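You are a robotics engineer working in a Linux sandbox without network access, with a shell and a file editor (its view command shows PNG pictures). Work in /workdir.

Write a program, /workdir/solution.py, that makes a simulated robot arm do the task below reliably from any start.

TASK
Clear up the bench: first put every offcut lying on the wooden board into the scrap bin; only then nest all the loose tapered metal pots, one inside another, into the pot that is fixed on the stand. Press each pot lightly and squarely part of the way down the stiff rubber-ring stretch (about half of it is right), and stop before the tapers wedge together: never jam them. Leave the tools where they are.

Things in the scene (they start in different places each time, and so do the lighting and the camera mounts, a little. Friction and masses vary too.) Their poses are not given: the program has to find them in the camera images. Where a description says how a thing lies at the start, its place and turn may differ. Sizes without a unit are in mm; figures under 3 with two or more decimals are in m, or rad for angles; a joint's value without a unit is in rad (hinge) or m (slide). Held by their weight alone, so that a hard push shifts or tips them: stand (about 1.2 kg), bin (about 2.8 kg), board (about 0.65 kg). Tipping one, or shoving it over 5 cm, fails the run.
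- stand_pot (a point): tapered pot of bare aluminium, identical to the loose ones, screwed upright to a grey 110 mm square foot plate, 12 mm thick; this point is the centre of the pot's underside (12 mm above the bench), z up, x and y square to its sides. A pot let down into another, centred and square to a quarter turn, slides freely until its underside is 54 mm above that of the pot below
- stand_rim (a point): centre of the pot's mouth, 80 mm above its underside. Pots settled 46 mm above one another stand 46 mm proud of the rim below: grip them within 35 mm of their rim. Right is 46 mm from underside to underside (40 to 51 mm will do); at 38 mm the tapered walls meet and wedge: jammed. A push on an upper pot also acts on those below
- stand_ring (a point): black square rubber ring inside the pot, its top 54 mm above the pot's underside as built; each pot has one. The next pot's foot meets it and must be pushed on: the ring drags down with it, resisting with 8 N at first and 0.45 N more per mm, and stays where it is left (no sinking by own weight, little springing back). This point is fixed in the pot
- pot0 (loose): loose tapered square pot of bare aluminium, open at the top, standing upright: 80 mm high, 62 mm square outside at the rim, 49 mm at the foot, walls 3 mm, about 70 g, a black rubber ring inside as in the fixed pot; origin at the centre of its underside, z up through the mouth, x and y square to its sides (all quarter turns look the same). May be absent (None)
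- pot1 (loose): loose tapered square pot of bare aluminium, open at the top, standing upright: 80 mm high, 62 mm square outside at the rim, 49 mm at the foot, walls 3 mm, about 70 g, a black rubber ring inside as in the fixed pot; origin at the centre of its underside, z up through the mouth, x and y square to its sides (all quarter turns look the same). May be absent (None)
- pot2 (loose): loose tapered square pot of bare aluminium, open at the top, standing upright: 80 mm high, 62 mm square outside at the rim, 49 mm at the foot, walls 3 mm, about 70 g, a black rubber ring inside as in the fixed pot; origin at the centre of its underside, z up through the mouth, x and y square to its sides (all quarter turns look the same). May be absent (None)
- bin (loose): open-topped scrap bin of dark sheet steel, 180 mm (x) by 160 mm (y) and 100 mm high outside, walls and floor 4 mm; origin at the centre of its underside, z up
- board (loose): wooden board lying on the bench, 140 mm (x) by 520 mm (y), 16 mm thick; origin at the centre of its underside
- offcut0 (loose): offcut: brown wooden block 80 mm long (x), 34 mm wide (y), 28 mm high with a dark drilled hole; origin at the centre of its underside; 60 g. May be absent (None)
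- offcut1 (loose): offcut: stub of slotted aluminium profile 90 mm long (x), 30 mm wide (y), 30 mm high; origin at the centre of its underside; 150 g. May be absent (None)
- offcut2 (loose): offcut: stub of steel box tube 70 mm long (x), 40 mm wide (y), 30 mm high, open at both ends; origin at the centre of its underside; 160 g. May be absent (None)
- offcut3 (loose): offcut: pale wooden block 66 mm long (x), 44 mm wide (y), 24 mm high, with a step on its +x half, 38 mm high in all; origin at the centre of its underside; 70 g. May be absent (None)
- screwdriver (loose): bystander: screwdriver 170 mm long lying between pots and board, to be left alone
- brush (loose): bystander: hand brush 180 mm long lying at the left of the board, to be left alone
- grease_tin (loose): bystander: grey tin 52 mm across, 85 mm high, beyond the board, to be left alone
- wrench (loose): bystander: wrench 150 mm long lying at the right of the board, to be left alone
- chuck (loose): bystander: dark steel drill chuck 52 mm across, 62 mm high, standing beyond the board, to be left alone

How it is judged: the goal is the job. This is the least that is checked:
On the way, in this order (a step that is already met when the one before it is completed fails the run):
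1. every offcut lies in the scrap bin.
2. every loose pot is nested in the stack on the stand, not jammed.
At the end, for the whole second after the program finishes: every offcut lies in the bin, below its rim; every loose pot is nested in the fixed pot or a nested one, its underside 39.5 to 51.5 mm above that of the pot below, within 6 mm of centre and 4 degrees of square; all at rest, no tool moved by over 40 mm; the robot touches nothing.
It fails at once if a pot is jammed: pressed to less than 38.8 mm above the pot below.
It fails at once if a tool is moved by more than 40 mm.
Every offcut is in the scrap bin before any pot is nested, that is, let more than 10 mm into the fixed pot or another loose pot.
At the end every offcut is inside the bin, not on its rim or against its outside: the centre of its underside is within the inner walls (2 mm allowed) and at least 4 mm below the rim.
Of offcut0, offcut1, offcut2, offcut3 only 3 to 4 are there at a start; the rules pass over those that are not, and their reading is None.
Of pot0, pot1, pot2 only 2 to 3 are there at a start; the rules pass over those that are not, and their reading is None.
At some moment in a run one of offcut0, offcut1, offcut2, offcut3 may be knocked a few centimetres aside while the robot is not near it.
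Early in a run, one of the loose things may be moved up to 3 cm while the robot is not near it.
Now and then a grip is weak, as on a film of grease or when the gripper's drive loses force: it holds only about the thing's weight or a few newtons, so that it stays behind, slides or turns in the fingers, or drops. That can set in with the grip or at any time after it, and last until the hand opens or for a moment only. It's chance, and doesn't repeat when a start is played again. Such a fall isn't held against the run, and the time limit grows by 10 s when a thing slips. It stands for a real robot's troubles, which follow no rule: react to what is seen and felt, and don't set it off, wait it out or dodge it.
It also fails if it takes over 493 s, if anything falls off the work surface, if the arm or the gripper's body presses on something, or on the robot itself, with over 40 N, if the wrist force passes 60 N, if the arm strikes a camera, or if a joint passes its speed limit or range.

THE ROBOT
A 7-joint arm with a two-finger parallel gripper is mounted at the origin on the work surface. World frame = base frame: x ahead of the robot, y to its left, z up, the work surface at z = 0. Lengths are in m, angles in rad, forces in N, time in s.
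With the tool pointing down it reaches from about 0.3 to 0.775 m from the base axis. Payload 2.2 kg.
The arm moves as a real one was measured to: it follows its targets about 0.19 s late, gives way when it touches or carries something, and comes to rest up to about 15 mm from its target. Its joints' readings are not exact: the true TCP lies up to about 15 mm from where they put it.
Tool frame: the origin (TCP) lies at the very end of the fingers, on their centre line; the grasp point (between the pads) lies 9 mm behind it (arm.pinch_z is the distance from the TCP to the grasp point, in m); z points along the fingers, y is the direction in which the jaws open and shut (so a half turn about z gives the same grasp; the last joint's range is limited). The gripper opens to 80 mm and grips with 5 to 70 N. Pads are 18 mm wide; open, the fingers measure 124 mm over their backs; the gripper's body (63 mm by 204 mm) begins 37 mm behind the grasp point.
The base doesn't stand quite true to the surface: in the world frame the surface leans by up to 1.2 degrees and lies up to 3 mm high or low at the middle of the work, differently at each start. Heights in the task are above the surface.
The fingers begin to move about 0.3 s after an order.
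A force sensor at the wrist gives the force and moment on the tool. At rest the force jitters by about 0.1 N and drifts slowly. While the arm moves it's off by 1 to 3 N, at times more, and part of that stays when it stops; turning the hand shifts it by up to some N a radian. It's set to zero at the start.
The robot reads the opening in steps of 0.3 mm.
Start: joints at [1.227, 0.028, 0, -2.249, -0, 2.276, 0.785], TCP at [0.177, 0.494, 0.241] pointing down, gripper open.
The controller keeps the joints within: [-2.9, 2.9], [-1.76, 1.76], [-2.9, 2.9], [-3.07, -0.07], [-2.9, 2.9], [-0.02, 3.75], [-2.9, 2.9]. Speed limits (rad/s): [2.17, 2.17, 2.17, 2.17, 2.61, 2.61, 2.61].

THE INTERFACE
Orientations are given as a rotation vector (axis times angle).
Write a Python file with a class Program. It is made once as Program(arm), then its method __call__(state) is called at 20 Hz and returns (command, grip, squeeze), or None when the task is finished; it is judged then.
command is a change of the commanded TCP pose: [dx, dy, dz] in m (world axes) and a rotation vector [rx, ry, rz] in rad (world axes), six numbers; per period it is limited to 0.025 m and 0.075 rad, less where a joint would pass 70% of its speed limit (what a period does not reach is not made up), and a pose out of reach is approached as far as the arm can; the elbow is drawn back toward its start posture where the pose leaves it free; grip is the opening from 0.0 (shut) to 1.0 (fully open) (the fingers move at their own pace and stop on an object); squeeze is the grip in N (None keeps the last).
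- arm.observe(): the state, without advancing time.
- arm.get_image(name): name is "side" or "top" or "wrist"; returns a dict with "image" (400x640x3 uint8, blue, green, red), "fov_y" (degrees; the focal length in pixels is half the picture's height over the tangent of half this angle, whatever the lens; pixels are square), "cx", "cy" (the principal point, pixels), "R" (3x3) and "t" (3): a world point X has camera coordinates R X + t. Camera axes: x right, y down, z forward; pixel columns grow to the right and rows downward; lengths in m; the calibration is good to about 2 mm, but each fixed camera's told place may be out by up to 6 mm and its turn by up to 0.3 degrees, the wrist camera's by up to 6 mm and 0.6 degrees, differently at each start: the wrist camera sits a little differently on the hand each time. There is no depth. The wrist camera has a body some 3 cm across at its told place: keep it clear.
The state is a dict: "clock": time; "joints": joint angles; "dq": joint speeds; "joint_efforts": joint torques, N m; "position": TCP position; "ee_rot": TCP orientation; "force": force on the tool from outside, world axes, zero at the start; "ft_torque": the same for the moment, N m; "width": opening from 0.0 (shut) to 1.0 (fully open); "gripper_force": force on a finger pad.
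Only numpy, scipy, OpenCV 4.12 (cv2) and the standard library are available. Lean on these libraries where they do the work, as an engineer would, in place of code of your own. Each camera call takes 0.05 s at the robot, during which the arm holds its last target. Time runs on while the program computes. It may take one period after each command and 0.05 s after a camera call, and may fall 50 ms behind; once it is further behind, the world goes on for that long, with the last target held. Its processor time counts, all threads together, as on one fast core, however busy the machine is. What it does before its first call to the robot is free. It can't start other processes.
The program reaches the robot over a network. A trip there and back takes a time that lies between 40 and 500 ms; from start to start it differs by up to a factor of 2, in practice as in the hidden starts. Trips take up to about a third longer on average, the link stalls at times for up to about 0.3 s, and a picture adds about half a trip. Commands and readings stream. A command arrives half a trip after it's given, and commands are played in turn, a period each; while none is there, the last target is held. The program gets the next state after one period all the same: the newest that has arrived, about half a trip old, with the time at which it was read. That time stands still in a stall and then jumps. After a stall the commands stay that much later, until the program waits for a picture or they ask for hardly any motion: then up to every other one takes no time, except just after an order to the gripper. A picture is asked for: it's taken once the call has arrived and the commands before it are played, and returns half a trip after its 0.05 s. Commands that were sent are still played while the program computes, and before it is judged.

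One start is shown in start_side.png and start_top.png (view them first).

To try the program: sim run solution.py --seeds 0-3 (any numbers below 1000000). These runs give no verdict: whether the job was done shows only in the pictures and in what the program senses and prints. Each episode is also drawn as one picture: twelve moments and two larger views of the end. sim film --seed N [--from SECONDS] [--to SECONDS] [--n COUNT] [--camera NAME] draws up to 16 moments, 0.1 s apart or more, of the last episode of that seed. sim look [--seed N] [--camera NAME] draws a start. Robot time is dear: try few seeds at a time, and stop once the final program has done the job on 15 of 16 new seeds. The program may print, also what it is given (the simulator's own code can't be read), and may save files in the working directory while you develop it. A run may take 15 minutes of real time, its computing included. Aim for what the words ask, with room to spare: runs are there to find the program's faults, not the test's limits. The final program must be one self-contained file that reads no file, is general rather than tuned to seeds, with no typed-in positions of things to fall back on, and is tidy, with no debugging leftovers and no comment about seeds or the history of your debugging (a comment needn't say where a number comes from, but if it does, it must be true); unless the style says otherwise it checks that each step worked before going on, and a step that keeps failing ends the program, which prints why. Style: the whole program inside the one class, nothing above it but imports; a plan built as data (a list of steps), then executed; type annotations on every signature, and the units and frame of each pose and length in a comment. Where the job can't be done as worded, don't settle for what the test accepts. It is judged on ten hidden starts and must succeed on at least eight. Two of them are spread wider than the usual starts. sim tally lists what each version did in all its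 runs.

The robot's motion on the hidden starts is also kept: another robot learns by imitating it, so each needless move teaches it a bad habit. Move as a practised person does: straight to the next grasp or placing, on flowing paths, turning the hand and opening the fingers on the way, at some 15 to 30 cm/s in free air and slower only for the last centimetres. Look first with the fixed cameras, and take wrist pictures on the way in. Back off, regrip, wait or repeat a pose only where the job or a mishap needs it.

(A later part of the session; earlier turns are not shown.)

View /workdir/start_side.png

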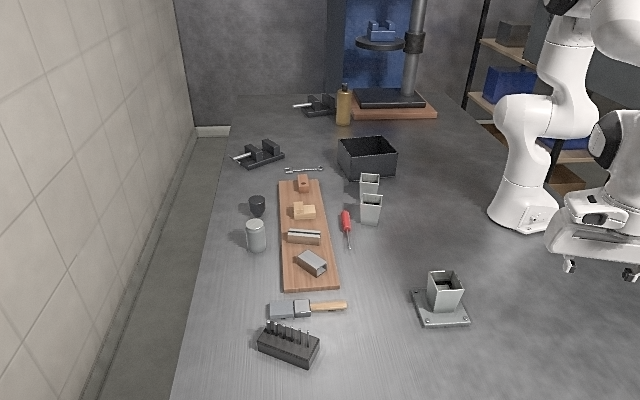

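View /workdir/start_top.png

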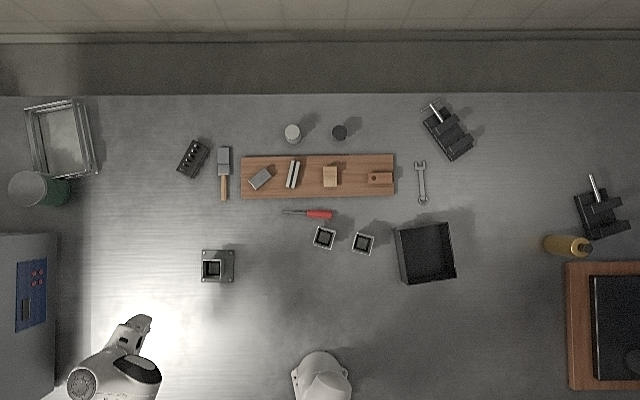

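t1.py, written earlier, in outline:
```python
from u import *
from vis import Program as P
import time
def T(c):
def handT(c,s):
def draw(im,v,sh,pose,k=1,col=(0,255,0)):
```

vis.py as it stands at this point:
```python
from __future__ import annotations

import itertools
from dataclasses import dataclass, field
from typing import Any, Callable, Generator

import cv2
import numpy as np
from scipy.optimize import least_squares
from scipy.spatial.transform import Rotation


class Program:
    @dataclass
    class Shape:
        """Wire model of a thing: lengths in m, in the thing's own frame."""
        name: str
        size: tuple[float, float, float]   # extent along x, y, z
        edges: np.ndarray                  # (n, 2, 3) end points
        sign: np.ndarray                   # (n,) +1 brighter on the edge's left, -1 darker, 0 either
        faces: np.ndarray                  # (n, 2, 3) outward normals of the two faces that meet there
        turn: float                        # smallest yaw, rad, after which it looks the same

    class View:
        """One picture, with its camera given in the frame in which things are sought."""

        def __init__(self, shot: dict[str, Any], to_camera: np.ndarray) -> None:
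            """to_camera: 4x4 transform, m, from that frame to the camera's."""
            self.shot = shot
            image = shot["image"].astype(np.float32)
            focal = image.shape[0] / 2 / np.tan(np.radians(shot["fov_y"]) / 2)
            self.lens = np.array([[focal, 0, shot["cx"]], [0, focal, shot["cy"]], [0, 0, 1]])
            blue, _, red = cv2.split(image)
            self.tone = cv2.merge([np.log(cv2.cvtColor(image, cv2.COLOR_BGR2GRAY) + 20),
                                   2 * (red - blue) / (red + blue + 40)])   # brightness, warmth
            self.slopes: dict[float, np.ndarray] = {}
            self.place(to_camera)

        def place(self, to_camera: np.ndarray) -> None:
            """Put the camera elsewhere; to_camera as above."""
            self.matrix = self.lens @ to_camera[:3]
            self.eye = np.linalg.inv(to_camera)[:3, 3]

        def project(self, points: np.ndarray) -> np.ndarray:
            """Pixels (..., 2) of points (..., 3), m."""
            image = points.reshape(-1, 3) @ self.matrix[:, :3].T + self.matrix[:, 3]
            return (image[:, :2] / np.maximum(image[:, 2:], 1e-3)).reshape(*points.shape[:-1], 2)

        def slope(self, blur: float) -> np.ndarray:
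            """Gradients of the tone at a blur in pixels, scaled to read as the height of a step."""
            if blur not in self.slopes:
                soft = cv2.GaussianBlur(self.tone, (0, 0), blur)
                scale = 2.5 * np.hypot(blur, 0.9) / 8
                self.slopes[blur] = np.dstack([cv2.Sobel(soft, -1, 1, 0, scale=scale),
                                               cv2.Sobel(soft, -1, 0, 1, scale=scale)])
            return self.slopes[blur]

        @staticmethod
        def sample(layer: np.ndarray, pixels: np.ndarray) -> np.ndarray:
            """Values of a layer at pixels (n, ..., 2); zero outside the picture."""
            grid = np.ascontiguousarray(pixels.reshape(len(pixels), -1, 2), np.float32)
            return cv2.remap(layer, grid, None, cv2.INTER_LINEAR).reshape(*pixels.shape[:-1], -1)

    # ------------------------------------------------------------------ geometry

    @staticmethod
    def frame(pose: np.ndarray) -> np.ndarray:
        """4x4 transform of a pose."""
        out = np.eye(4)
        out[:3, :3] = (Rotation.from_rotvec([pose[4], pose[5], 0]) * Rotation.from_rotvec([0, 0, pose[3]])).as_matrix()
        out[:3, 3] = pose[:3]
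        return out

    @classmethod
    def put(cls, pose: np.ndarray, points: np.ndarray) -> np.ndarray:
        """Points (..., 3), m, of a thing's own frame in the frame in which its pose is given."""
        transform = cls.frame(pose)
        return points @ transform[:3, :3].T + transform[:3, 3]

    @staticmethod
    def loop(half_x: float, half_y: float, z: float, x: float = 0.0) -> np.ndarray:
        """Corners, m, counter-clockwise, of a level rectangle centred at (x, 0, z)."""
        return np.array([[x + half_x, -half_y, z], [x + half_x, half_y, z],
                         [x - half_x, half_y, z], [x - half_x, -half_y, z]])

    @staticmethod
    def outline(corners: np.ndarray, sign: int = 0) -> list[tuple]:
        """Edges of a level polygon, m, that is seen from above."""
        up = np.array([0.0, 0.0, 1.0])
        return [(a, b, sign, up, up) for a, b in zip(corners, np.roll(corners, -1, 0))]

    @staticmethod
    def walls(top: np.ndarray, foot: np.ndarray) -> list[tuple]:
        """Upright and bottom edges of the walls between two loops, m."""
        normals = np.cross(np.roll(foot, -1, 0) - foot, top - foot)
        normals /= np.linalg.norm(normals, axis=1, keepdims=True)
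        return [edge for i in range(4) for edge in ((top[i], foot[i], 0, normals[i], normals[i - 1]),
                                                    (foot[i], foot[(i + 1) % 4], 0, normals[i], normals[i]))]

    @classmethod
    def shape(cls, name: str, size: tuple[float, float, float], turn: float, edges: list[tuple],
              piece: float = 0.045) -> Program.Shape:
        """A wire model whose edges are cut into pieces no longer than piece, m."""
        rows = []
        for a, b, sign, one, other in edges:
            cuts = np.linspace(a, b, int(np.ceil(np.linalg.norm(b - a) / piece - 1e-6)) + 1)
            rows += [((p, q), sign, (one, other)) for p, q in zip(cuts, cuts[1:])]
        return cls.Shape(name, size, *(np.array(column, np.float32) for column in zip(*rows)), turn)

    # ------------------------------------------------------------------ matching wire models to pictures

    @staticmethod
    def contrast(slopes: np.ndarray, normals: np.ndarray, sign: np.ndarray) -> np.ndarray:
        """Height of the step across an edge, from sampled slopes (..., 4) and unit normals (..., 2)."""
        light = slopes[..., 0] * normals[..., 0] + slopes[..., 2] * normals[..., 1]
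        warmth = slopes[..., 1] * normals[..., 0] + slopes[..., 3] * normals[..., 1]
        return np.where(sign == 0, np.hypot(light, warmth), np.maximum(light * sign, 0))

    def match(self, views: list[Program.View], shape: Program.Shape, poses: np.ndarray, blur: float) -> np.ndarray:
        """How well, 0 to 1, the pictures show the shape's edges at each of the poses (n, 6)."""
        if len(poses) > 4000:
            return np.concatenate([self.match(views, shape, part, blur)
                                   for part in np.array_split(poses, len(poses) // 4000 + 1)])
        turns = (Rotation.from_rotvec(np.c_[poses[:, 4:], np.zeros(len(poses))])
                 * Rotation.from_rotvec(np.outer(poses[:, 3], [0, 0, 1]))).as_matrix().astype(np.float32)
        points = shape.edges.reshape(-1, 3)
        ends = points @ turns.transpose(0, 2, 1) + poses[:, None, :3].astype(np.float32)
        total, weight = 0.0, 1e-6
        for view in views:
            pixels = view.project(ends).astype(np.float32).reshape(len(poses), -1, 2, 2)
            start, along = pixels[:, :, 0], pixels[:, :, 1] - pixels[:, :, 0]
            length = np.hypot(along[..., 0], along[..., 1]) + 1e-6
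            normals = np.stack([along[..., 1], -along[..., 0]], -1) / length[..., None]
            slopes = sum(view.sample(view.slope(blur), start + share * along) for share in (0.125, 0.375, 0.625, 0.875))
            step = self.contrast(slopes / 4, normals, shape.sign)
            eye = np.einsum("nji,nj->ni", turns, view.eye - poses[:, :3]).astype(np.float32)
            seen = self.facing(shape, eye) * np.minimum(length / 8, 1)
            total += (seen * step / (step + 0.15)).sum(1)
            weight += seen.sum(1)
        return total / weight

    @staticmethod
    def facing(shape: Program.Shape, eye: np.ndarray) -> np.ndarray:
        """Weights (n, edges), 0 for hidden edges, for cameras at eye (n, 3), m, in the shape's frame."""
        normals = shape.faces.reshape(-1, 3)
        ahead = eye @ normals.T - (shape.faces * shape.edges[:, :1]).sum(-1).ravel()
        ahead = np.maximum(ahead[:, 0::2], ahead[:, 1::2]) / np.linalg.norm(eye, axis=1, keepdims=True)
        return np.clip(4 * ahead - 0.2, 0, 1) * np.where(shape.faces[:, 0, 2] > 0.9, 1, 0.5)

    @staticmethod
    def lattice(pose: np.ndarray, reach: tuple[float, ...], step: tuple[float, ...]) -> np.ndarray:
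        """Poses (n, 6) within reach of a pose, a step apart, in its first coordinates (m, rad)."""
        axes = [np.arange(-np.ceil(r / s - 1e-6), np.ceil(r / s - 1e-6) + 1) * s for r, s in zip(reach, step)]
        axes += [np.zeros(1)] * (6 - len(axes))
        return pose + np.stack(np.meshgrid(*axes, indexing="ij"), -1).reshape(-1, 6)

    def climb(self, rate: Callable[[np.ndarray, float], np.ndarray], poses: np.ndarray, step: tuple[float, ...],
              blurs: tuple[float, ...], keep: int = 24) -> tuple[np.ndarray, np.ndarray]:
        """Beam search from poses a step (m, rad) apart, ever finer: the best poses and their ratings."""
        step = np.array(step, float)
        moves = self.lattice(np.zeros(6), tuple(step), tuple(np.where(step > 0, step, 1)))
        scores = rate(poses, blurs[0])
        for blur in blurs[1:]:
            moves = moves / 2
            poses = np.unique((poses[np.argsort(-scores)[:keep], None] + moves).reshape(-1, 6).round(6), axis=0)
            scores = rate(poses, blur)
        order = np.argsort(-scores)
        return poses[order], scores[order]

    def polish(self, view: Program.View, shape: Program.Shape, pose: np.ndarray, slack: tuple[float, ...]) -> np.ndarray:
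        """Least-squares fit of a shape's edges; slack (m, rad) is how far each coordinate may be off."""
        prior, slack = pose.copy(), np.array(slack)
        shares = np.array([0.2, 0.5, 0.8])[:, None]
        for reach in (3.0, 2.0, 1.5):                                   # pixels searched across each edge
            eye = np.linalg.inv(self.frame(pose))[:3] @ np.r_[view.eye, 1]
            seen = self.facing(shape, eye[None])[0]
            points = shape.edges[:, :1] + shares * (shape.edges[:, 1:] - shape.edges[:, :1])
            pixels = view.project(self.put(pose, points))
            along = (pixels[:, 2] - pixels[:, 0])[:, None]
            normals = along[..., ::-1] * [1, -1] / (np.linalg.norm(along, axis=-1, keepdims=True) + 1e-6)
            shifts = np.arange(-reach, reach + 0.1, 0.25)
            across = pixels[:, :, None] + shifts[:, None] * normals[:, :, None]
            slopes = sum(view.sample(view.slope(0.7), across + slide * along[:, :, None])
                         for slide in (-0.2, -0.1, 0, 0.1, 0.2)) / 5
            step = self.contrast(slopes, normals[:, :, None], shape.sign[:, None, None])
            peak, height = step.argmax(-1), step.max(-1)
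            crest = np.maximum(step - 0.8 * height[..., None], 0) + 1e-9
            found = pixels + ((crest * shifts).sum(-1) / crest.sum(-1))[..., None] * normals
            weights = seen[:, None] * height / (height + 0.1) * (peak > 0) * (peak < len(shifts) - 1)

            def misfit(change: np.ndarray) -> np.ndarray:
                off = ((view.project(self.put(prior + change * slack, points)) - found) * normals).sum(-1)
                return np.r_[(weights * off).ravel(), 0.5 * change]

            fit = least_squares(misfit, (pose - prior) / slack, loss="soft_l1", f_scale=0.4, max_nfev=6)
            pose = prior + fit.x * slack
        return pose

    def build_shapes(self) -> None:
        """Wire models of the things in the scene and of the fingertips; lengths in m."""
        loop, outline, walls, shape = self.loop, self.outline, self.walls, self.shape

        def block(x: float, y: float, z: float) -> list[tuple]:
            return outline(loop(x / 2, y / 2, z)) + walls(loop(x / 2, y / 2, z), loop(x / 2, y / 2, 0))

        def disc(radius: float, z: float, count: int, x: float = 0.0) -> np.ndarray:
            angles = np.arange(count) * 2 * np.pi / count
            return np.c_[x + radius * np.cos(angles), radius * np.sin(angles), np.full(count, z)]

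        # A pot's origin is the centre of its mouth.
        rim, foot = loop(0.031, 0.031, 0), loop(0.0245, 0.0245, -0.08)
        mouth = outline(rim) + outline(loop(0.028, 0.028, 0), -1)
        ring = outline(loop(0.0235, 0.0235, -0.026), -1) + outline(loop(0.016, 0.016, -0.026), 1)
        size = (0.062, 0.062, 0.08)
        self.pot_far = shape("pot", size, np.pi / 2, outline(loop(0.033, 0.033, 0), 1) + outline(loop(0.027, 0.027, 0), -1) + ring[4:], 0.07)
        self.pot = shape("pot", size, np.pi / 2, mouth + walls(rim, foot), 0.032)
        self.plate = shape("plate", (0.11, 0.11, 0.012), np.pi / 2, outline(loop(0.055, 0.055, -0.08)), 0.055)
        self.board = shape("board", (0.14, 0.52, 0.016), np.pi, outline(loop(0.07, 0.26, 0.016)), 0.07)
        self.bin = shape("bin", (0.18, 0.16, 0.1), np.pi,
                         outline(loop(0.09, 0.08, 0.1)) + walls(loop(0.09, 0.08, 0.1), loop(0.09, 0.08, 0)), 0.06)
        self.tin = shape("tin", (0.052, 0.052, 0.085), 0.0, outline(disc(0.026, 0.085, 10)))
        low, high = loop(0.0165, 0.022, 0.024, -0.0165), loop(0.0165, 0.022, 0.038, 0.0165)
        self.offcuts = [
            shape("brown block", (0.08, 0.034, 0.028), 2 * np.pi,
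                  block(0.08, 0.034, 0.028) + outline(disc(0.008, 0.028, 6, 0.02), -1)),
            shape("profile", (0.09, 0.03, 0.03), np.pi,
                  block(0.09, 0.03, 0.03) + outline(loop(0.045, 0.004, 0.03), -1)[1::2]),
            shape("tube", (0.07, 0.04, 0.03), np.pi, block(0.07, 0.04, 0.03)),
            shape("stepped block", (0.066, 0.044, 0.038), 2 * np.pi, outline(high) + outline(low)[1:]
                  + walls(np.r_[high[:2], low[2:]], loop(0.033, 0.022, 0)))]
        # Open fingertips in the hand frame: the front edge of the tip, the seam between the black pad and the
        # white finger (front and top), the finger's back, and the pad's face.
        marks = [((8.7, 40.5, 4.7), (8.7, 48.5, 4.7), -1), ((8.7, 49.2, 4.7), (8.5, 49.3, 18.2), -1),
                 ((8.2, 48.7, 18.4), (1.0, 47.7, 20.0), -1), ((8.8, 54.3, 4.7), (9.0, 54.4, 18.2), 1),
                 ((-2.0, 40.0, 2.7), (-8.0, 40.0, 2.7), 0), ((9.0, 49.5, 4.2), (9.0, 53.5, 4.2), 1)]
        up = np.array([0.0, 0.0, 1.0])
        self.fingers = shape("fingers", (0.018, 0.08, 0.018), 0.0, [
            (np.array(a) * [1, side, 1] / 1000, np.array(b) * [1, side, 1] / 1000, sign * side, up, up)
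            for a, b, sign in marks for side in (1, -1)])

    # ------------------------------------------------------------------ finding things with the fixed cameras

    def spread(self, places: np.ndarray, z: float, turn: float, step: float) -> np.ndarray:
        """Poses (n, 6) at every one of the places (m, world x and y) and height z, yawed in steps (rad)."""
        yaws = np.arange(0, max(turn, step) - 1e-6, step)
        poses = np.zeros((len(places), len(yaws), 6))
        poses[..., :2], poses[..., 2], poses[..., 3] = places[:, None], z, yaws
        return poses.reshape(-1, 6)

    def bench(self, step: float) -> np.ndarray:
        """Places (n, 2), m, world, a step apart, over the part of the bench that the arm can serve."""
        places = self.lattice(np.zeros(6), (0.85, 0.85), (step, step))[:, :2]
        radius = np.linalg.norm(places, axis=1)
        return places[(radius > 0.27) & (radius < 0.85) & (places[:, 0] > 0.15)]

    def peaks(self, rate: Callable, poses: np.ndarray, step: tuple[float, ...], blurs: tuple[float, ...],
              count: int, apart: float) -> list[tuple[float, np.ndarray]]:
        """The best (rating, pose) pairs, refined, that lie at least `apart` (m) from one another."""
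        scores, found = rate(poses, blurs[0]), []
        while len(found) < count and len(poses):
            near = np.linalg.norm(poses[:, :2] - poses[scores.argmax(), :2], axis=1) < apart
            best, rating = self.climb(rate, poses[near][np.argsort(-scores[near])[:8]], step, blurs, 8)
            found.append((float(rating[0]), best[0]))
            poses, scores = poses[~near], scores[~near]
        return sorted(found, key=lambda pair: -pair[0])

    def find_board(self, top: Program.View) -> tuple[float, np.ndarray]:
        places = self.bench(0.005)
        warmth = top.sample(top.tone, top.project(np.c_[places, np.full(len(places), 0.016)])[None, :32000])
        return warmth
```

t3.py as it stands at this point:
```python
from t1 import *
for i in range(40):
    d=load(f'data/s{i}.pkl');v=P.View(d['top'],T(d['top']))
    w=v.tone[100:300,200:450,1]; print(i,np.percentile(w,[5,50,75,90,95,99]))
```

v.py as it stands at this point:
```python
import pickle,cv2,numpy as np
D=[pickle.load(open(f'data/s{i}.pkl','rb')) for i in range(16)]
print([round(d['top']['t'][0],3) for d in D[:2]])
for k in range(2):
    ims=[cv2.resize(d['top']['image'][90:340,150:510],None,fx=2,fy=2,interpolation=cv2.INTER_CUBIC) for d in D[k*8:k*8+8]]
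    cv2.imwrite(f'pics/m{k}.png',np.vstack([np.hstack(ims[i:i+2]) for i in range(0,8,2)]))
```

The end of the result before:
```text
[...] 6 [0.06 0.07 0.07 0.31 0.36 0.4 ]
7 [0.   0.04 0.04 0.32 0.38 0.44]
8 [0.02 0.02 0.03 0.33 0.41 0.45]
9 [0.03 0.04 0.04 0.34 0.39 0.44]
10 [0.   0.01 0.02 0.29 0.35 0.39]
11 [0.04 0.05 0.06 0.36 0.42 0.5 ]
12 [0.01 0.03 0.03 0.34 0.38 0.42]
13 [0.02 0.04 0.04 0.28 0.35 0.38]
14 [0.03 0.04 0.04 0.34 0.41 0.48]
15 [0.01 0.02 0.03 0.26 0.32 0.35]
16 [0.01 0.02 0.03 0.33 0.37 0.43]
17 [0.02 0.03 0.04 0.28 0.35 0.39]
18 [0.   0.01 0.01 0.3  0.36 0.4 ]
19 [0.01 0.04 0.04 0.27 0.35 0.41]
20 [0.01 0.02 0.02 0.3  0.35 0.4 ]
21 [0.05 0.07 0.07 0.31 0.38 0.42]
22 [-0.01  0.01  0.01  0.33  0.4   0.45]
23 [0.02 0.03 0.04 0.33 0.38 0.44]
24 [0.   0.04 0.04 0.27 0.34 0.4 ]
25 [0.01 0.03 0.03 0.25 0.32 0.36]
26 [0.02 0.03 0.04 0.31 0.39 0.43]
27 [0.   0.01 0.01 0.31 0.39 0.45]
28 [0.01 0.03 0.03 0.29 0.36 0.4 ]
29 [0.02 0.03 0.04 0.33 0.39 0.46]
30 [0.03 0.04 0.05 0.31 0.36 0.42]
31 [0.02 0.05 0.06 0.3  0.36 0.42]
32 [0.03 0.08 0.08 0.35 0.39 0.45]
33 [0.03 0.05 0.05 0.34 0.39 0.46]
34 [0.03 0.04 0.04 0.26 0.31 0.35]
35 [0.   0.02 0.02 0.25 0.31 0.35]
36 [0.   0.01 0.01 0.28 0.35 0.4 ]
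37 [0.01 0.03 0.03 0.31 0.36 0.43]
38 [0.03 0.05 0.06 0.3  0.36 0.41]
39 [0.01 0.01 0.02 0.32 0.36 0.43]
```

```bash
cd /workdir; python3 - <<'E'
s=open('vis.py').read()
a=s.index("    def find_board(")
s=s[:a]+'''    def find_board(self, top: Program.View) -> tuple[float, np.ndarray]:
        """Rating and world pose of the board: the largest wood-coloured patch on the bench."""
        rows, columns = np.nonzero(cv2.morphologyEx((top.tone[..., 1] > 0.18).astype(np.uint8), cv2.MORPH_OPEN,
                                                    np.ones((3, 3))))
        rays = np.c_[columns, rows, np.ones(len(rows))] @ np.linalg.inv(top.matrix[:, :3]).T
        wood = (top.eye + rays * ((0.016 - top.eye[2]) / rays[:, 2:]))[:, :2]
        wood = wood[(np.linalg.norm(wood, axis=1) < 0.95) & (wood[:, 0] > 0.2)]
        guess = np.r_[np.median(wood, 0), 0, 0, 0, 0]
        step = (0.008, 0.008, 0, 0.04)
        poses, scores = self.climb(lambda p, blur: self.match([top], self.board, p, blur),
                                   self.lattice(guess, (0.024, 0.056, 0, 0.72), (0.008, 0.008, 1, 0.04)), step, (2, 1.2, 0.7))
        return float(scores[0]), poses[0]

    def rate_offcut(self, view: Program.View, shape: Program.Shape, poses: np.ndarray, blur: float) -> np.ndarray:
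        """Edge match of an offcut at poses (n, 6), marked down where its top has the wrong colour."""
        probes = self.loop(0.3 * shape.size[0], 0.3 * shape.size[1], shape.size[2])
        cos, sin = np.cos(poses[:, 3:4]), np.sin(poses[:, 3:4])
        points = poses[:, None, :3] + np.stack([cos * probes[:, 0] - sin * probes[:, 1], sin * probes[:, 0] + cos * probes[:, 1],
                                                probes[:, 2] + 0 * cos], -1)
        warmth = np.concatenate([view.sample(view.tone, view.project(part))[..., 1].mean(1)
                                 for part in np.array_split(points, len(points) // 30000 + 1)])
        colour = np.clip((warmth - 0.12) / 0.1 if "block" in shape.name else (0.24 - warmth) / 0.1, 0, 1)
        scores = np.zeros(len(poses))
        if colour.max() > 0.5:
            scores[colour > 0.5] = self.match([view], shape, poses[colour > 0.5], blur)
        return scores * colour
'''
open('vis.py','w').write(s)
E
cat > t3.py <<'E'
from t1 import *
import sys
p.build_shapes();ims=[]
for i in range(40):
    d=load(f'data/s{i}.pkl');v=P.View(d['top'],T(d['top']));t0=time.time();ts=[]
    im=cv2.resize(d['top']['image'],None,fx=2,fy=2,interpolation=cv2.INTER_CUBIC)
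    sb,b=p.find_board(v);draw(im,v,p.board,b,2);ts.append(time.time())
    m=lambda sh:(lambda q,bl:p.match([v],sh,q,bl))
    bins=p.peaks(m(p.bin),p.spread(p.bench(.016),0,np.pi,np.pi/18),(.016,.016,0,.17),(3,2,1.2,.7),2,.1);draw(im,v,p.bin,bins[0][1],2);ts.append(time.time())
    pl=p.bench(.005); px=v.project(np.c_[pl,np.full(len(pl),.06)])
    L=v.tone[...,0]; bh=cv2.blur(cv2.morphologyEx(L,cv2.MORPH_BLACKHAT,np.ones((7,7))),(13,13))
    val=v.sample(bh,px[:,None][:32000])[:,0,0] if len(px)<32000 else np.concatenate([v.sample(bh,q[:,None])[:,0,0] for q in np.array_split(px,3)])
    pl=pl[np.argsort(-val)[:3000]]
    pots=p.peaks(m(p.pot_far),p.spread(pl,.083,np.pi/2,np.pi/12),(.005,.005,0,.26),(1,.7,.5),6,.055);ts.append(time.time())
    ps=[]
    for s,q in pots[:4]:
        draw(im,v,p.pot_far,q,2,(0,255,255)); q=q.copy();q[2]=.092
        ps.append(p.climb(m(p.plate),p.lattice(q,(.006,.006,0,.1),(.003,.003,1,.05)),(.003,.003,0,.05),(.7,.7))[1][0])
    pl=p.put(b,p.lattice(np.zeros(6),(.06,.25),(.005,.005))[:,:3])[:,:2]; o=[]
    for sh in p.offcuts:
        r=p.peaks(lambda q,bl:p.rate_offcut(v,sh,q,bl),p.spread(pl,.016,sh.turn,np.pi/12),(.005,.005,0,.26),(1,.7,.5),2,.05); o.append([x[0] for x in r])
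        if r[0][0]>.4: draw(im,v,sh,r[0][1],2,[(0,0,255),(255,0,0),(255,255,0),(255,0,255)][len(o)-1])
    ts.append(time.time())
    print(i,'board %.2f'%sb,'bin',np.array([x[0] for x in bins]),'pots',np.array([x[0] for x in pots]),np.array(ps),'off',*np.array(o),np.diff([t0]+ts))
    ims.append(im[200:620,290:1030])
for k in range(4): cv2.imwrite(f'pics/m{k}.png',np.vstack([np.hstack(ims[i:i+2]) for i in range(k*10,k*10+10,2)]))
E
export OMP_NUM_THREADS=1 OPENBLAS_NUM_THREADS=1; python3 t3.py
```

View /workdir/pics/m0.png

```text
0 board 0.63 bin [0.89 0.55] pots [0.8  0.76 0.75 0.42 0.41 0.39] [0.3  0.25 0.51 0.39] off [0.77 0.65] [0.88 0.61] [0.79 0.75] [0.69 0.67] [0.08 0.53 0.11 0.75]
1 board 0.60 bin [0.73 0.49] pots [0.78 0.75 0.73 0.72 0.45 0.45] [0.58 0.26 0.15 0.21] off [0.6  0.56] [0.81 0.45] [0.84 0.59] [0.81 0.61] [0.04 0.56 0.11 0.73]
2 board 0.51 bin [0.79 0.5 ] pots [0.76 0.76 0.75 0.61 0.43 0.42] [0.31 0.33 0.24 0.65] off [0.73 0.68] [0.82 0.42] [0.78 0.62] [0.64 0.63] [0.05 0.54 0.11 0.71]
3 board 0.50 bin [0.82 0.46] pots [0.74 0.7  0.67 0.43 0.43 0.42] [0.34 0.59 0.2  0.45] off [0.62 0.58] [0.84 0.52] [0.77 0.66] [0.82 0.66] [0.05 0.55 0.1  0.73]
4 board 0.56 bin [0.83 0.59] pots [0.79 0.75 0.74 0.42 0.41 0.38] [0.27 0.19 0.59 0.45] off [0.62 0.54] [0.83 0.54] [0.76 0.68] [0.79 0.59] [0.05 0.6  0.1  0.71]
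5 board 0.41 bin [0.75 0.57] pots [0.81 0.78 0.76 0.75 0.45 0.41] [0.28 0.52 0.22 0.31] off [0.65 0.61] [0.84 0.63] [0.79 0.64] [0.67 0.65] [0.05 0.54 0.09 0.6 ]
6 board 0.55 bin [0.74 0.38] pots [0.7  0.7  0.69 0.68 0.37 0.35] [0.47 0.19 0.14 0.19] off [0.71 0.6 ] [0.81 0.36] [0.83 0.61] [0.81 0.56] [0.05 0.53 0.1  0.72]
7 board 0.58 bin [0.81 0.52] pots [0.74 0.74 0.65 0.39 0.39 0.37] [0.26 0.22 0.73 0.43] off [0.69 0.59] [0.85 0.5 ] [0.79 0.63] [0.78 0.61] [0.05 0.52 0.11 0.79]
8 board 0.61 bin [0.85 0.54] pots [0.82 0.8  0.71 0.66 0.39 0.39] [0.57 0.23 0.23 0.25] off [0.73 0.63] [0.86 0.59] [0.84 0.61] [0.66 0.64] [0.05 0.59 0.11 0.7 ]
9 board 0.63 bin [0.83 0.48] pots [0.75 0.7  0.69 0.67 0.42 0.41] [0.25 0.64 0.35 0.18] off [0.66 0.62] [0.82 0.49] [0.64 0.38] [0.73 0.6 ] [0.05 0.49 0.1  0.75]
10 board 0.51 bin [0.74 0.43] pots [0.78 0.74 0.71 0.38 0.35 0.34] [0.59 0.2  0.15 0.38] off [0.63 0.63] [0.85 0.51] [0.77 0.67] [0.58 0.56] [0.05 0.52 0.1  0.67]
11 board 0.56 bin [0.84 0.58] pots [0.78 0.73 0.72 0.71 0.43 0.41] [0.6  0.25 0.23 0.22] off [0.73 0.56] [0.45 0.44] [0.82 0.4 ] [0.81 0.6 ] [0.05 0.51 0.1  0.73]
12 board 0.64 bin [0.83 0.45] pots [0.82 0.76 0.75 0.41 0.4  0.38] [0.55 0.33 0.2  0.38] off [0.64 0.54] [0.37 0.35] [0.78 0.42] [0.67 0.56] [0.05 0.44 0.1  0.73]
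13 board 0.60 bin [0.8  0.51] pots [0.68 0.67 0.66 0.64 0.42 0.36] [0.19 0.26 0.18 0.56] off [0.65 0.53] [0.83 0.49] [0.81 0.6 ] [0.72 0.59] [0.05 0.54 0.11 0.92]
14 board 0.53 bin [0.82 0.5 ] pots [0.74 0.7  0.68 0.46 0.43 0.42] [0.63 0.18 0.2  0.34] off [0.66 0.64] [0.83 0.37] [0.81 0.68] [0.78 0.63] [0.07 0.68 0.1  0.72]
15 board 0.65 bin [0.68 0.43] pots [0.7  0.67 0.64 0.37 0.37 0.36] [0.56 0.23 0.27 0.21] off [0.61 0.6 ] [0.82 0.46] [0.81 0.6 ] [0.69 0.54] [0.05 0.58 0.11 0.97]
16 board 0.66 bin [0.85 0.46] pots [0.77 0.77 0.77 0.76 0.45 0.37] [0.21 0.28 0.61 0.23] off [0.76 0.57] [0.43 0.37] [0.8  0.41] [0.78 0.64] [0.08 0.8  0.16 0.74]
17 board 0.55 bin [0.72 0.43] pots [0.75 0.73 0.73 0.72 0.36 0.32] [0.32 0.26 0.23 0.54] off [0.54 0.53] [0.83 0.53] [0.73 0.64] [0.76 0.55] [0.04 0.54 0.11 0.87]
18 board 0.61 bin [0.81 0.44] pots [0.75 0.7  0.69 0.44 0.39 0.38] [0.21 0.15 0.59 0.56] off [0.64 0.56] [0.8  0.52] [0.8  0.67] [0.72 0.62] [0.05 0.56 0.11 0.86]
19 board 0.46 bin [0.81 0.46] pots [0.78 0.76 0.71 0.65 0.42 0.36] [0.21 0.21 0.18 0.6 ] off [0.71 0.65] [0.84 0.47] [0.76 0.6 ] [0.77 0.61] [0.08 0.7  0.11 0.75]
20 board 0.60 bin [0.75 0.43] pots [0.73 0.69 0.68 0.5  0.43 0.38] [0.25 0.76 0.16 0.43] off [0.72 0.58] [0.85 0.48] [0.67 0.56] [0.75 0.57] [0.06 0.6  0.13 0.8 ]
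21 board 0.55 bin [0.82 0.45] pots [0.66 0.63 0.57 0.37 0.34 0.34] [0.19 0.17 0.5  0.27] off [0.66 0.51] [0.79 0.42] [0.75 0.57] [0.71 0.58] [0.06 0.58 0.12 1.02]
22 board 0.64 bin [0.72 0.45] pots [0.77 0.76 0.74 0.61 0.47 0.35] [0.22 0.56 0.35 0.24] off [0.71 0.68] [0.87 0.57] [0.85 0.73] [0.64 0.61] [0.08 0.81 0.15 1.2 ]
23 board 0.60 bin [0.87 0.52] pots [0.82 0.78 0.77 0.73 0.42 0.41] [0.61 0.2  0.31 0.18] off [0.69 0.66] [0.85 0.48] [0.66 0.46] [0.79 0.62] [0.09 0.81 0.16 1.06]
24 board 0.56 bin [0.77 0.48] pots [0.78 0.73 0.73 0.43 0.43 0.37] [0.24 0.24 0.16 0.43] off [0.71 0.7 ] [0.85 0.49] [0.82 0.65] [0.77 0.63] [0.05 0.61 0.13 0.82]
25 board 0.64 bin [0.65 0.43] pots [0.71 0.71 0.7  0.69 0.38 0.34] [0.43 0.16 0.29 0.28] off [0.67 0.6 ] [0.81 0.37] [0.75 0.6 ] [0.75 0.54] [0.05 0.59 0.11 0.83]
26 board 0.61 bin [0.73 0.49] pots [0.78 0.75 0.72 0.69 0.4  0.4 ] [0.32 0.51 0.29 0.25] off [0.71 0.64] [0.84 0.43] [0.79 0.65] [0.83 0.57] [0.05 0.57 0.12 0.83]
27 board 0.58 bin [0.78 0.47] pots [0.72 0.71 0.7  0.67 0.47 0.43] [0.3  0.22 0.71 0.27] off [0.68 0.67] [0.82 0.44] [0.85 0.67] [0.8  0.64] [0.05 0.62 0.11 0.78]
28 board 0.54 bin [0.81 0.47] pots [0.84 0.8  0.8  0.4  0.38 0.38] [0.31 0.26 0.5  0.43] off [0.69 0.66] [0.83 0.52] [0.81 0.69] [0.57 0.55] [0.05 0.56 0.12 0.76]
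29 board 0.60 bin [0.82 0.56] pots [0.77 0.77 0.75 0.7  0.46 0.37] [0.38 0.68 0.29 0.25] off [0.73 0.66] [0.86 0.43] [0.8  0.69] [0.8  0.64] [0.05 0.6  0.11 0.81]
30 board 0.64 bin [0.7 0.5] pots [0.76 0.69 0.68 0.41 0.39 0.33] [0.54 0.16 0.27 0.53] off [0.73 0.63] [0.84 0.49] [0.81 0.64] [0.71 0.58] [0.05 0.91 0.15 0.83]
31 board 0.50 bin [0.83 0.5 ] pots [0.74 0.72 0.69 0.66 0.45 0.4 ] [0.3  0.15 0.16 0.63] off [0.64 0.59] [0.85 0.47] [0.84 0.71] [0.82 0.64] [0.05 0.61 0.12 0.86]
32 board 0.46 bin [0.85 0.49] pots [0.83 0.79 0.76 0.46 0.42 0.41] [0.61 0.3  0.26 0.32] off [0.71 0.62] [0.51 0.4 ] [0.69 0.53] [0.8  0.64] [0.06 0.64 0.11 0.89]
33 board 0.59 bin [0.78 0.48] pots [0.76 0.65 0.65 0.42 0.41 0.39] [0.21 0.3  0.76 0.5 ] off [0.69 0.68] [0.84 0.45] [0.79 0.62] [0.75 0.6 ] [0.06 0.63 0.12 0.82]
34 board 0.57 bin [0.71 0.48] pots [0.81 0.78 0.75 0.36 0.34 0.33] [0.3  0.53 0.14 0.31] off [0.73 0.57] [0.84 0.5 ] [0.79 0.62] [0.54 0.53] [0.06 0.61 0.11 0.81]
35 board 0.52 bin [0.76 0.43] pots [0.74 0.73 0.73 0.64 0.4  0.38] [0.19 0.21 0.2  0.56] off [0.7  0.54] [0.83 0.45] [0.78 0.62] [0.76 0.58] [0.07 0.6  0.11 0.75]
36 board 0.61 bin [0.76 0.5 ] pots [0.73 0.72 0.71 0.46 0.36 0.35] [0.62 0.25 0.2  0.37] off [0.68 0.59] [0.83 0.45] [0.8  0.63] [0.75 0.63] [0.05 0.56 0.15 0.96]
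37 board 0.68 bin [0.85 0.43] pots [0.81 0.73 0.69 0.43 0.43 0.4 ] [0.24 0.33 0.69 0.45] off [0.76 0.68] [0.85 0.46] [0.69 0.64] [0.78 0.65] [0.05 0.58 0.12 0.81]
38 board 0.62 bin [0.7  0.49] pots [0.73 0.71 0.67 0.42 0.37 0.37] [0.3  0.34 0.5  0.3 ] off [0.71 0.58] [0.8  0.45] [0.81 0.59] [0.77 0.61] [0.08 0.71 0.11 0.76]
39 board 0.59 bin [0.83 0.55] pots [0.73 0.71 0.7  0.65 0.43 0.4 ] [0.21 0.36 0.8  0.28] off [0.73 0.7 ] [0.87 0.48] [0.68 0.52] [0.77 0.69] [0.05 0.56 0.11 0.73]
```

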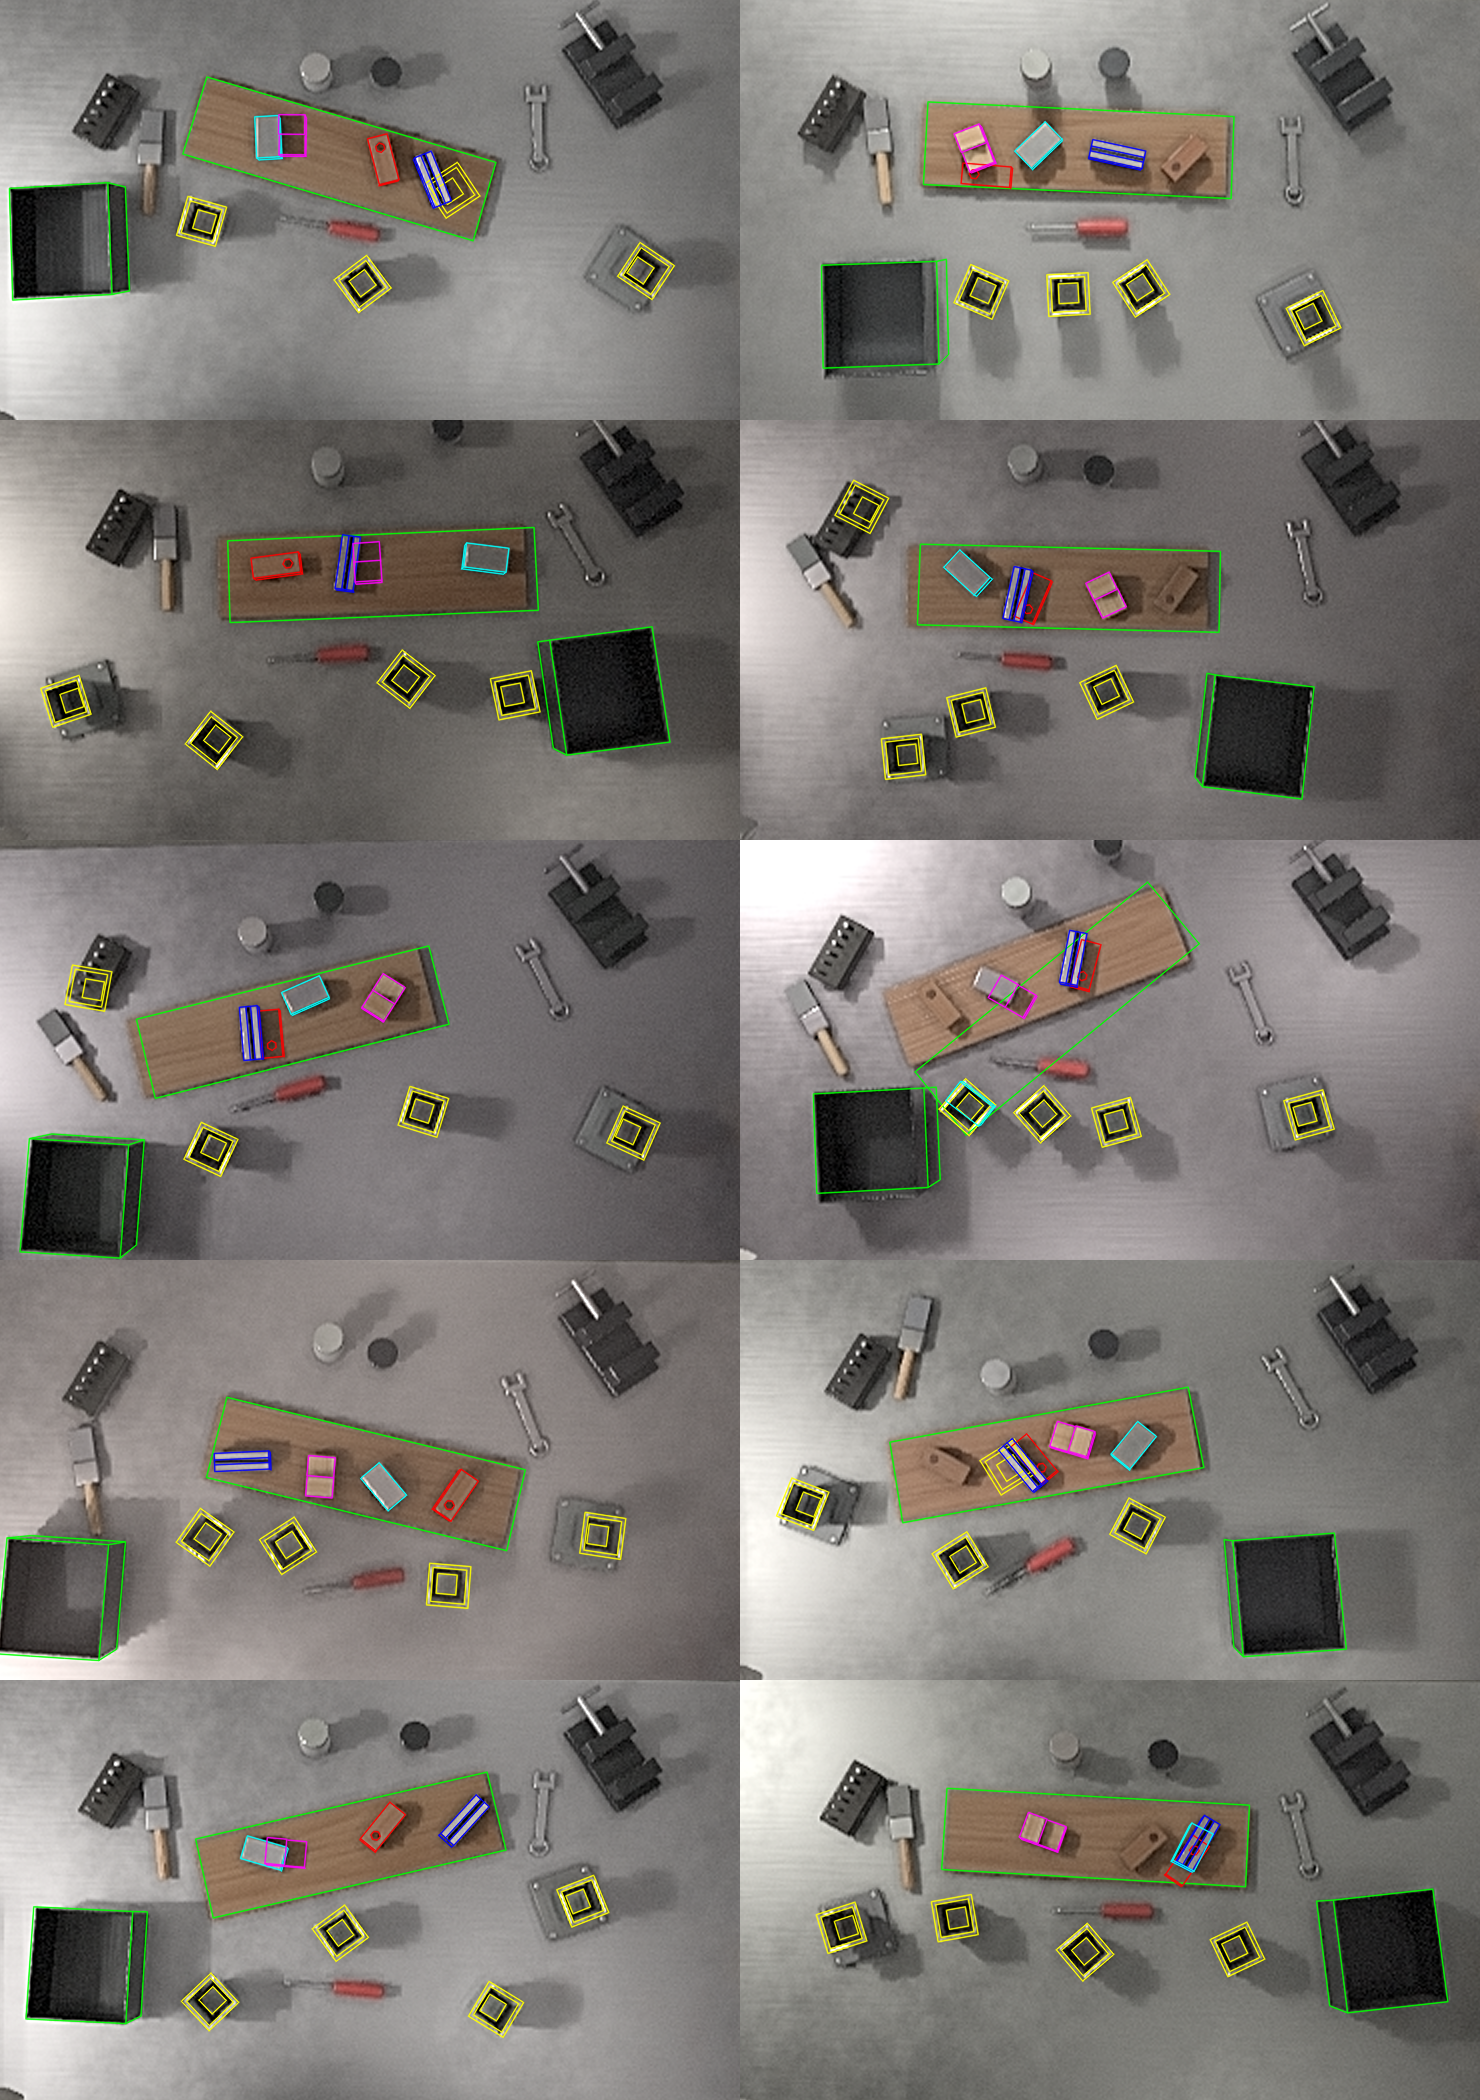

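```bash
cd /workdir; cat > t4.py <<'E'
from t1 import *
ims=[]
for i in (24,20,21,35,17,5,34,25):
    d=load(f'data/s{i}.pkl')
    ims.append(np.hstack([cv2.resize(d['top']['image'][130:300,170:490],None,fx=3,fy=3,interpolation=cv2.INTER_CUBIC),cv2.resize(d['side']['image'][145:400,190:510],None,fx=2,fy=2,interpolation=cv2.INTER_CUBIC)]))
cv2.imwrite('pics/a.png',np.vstack(ims[:4]))
E
python3 t4.py
```

View /workdir/pics/a.png

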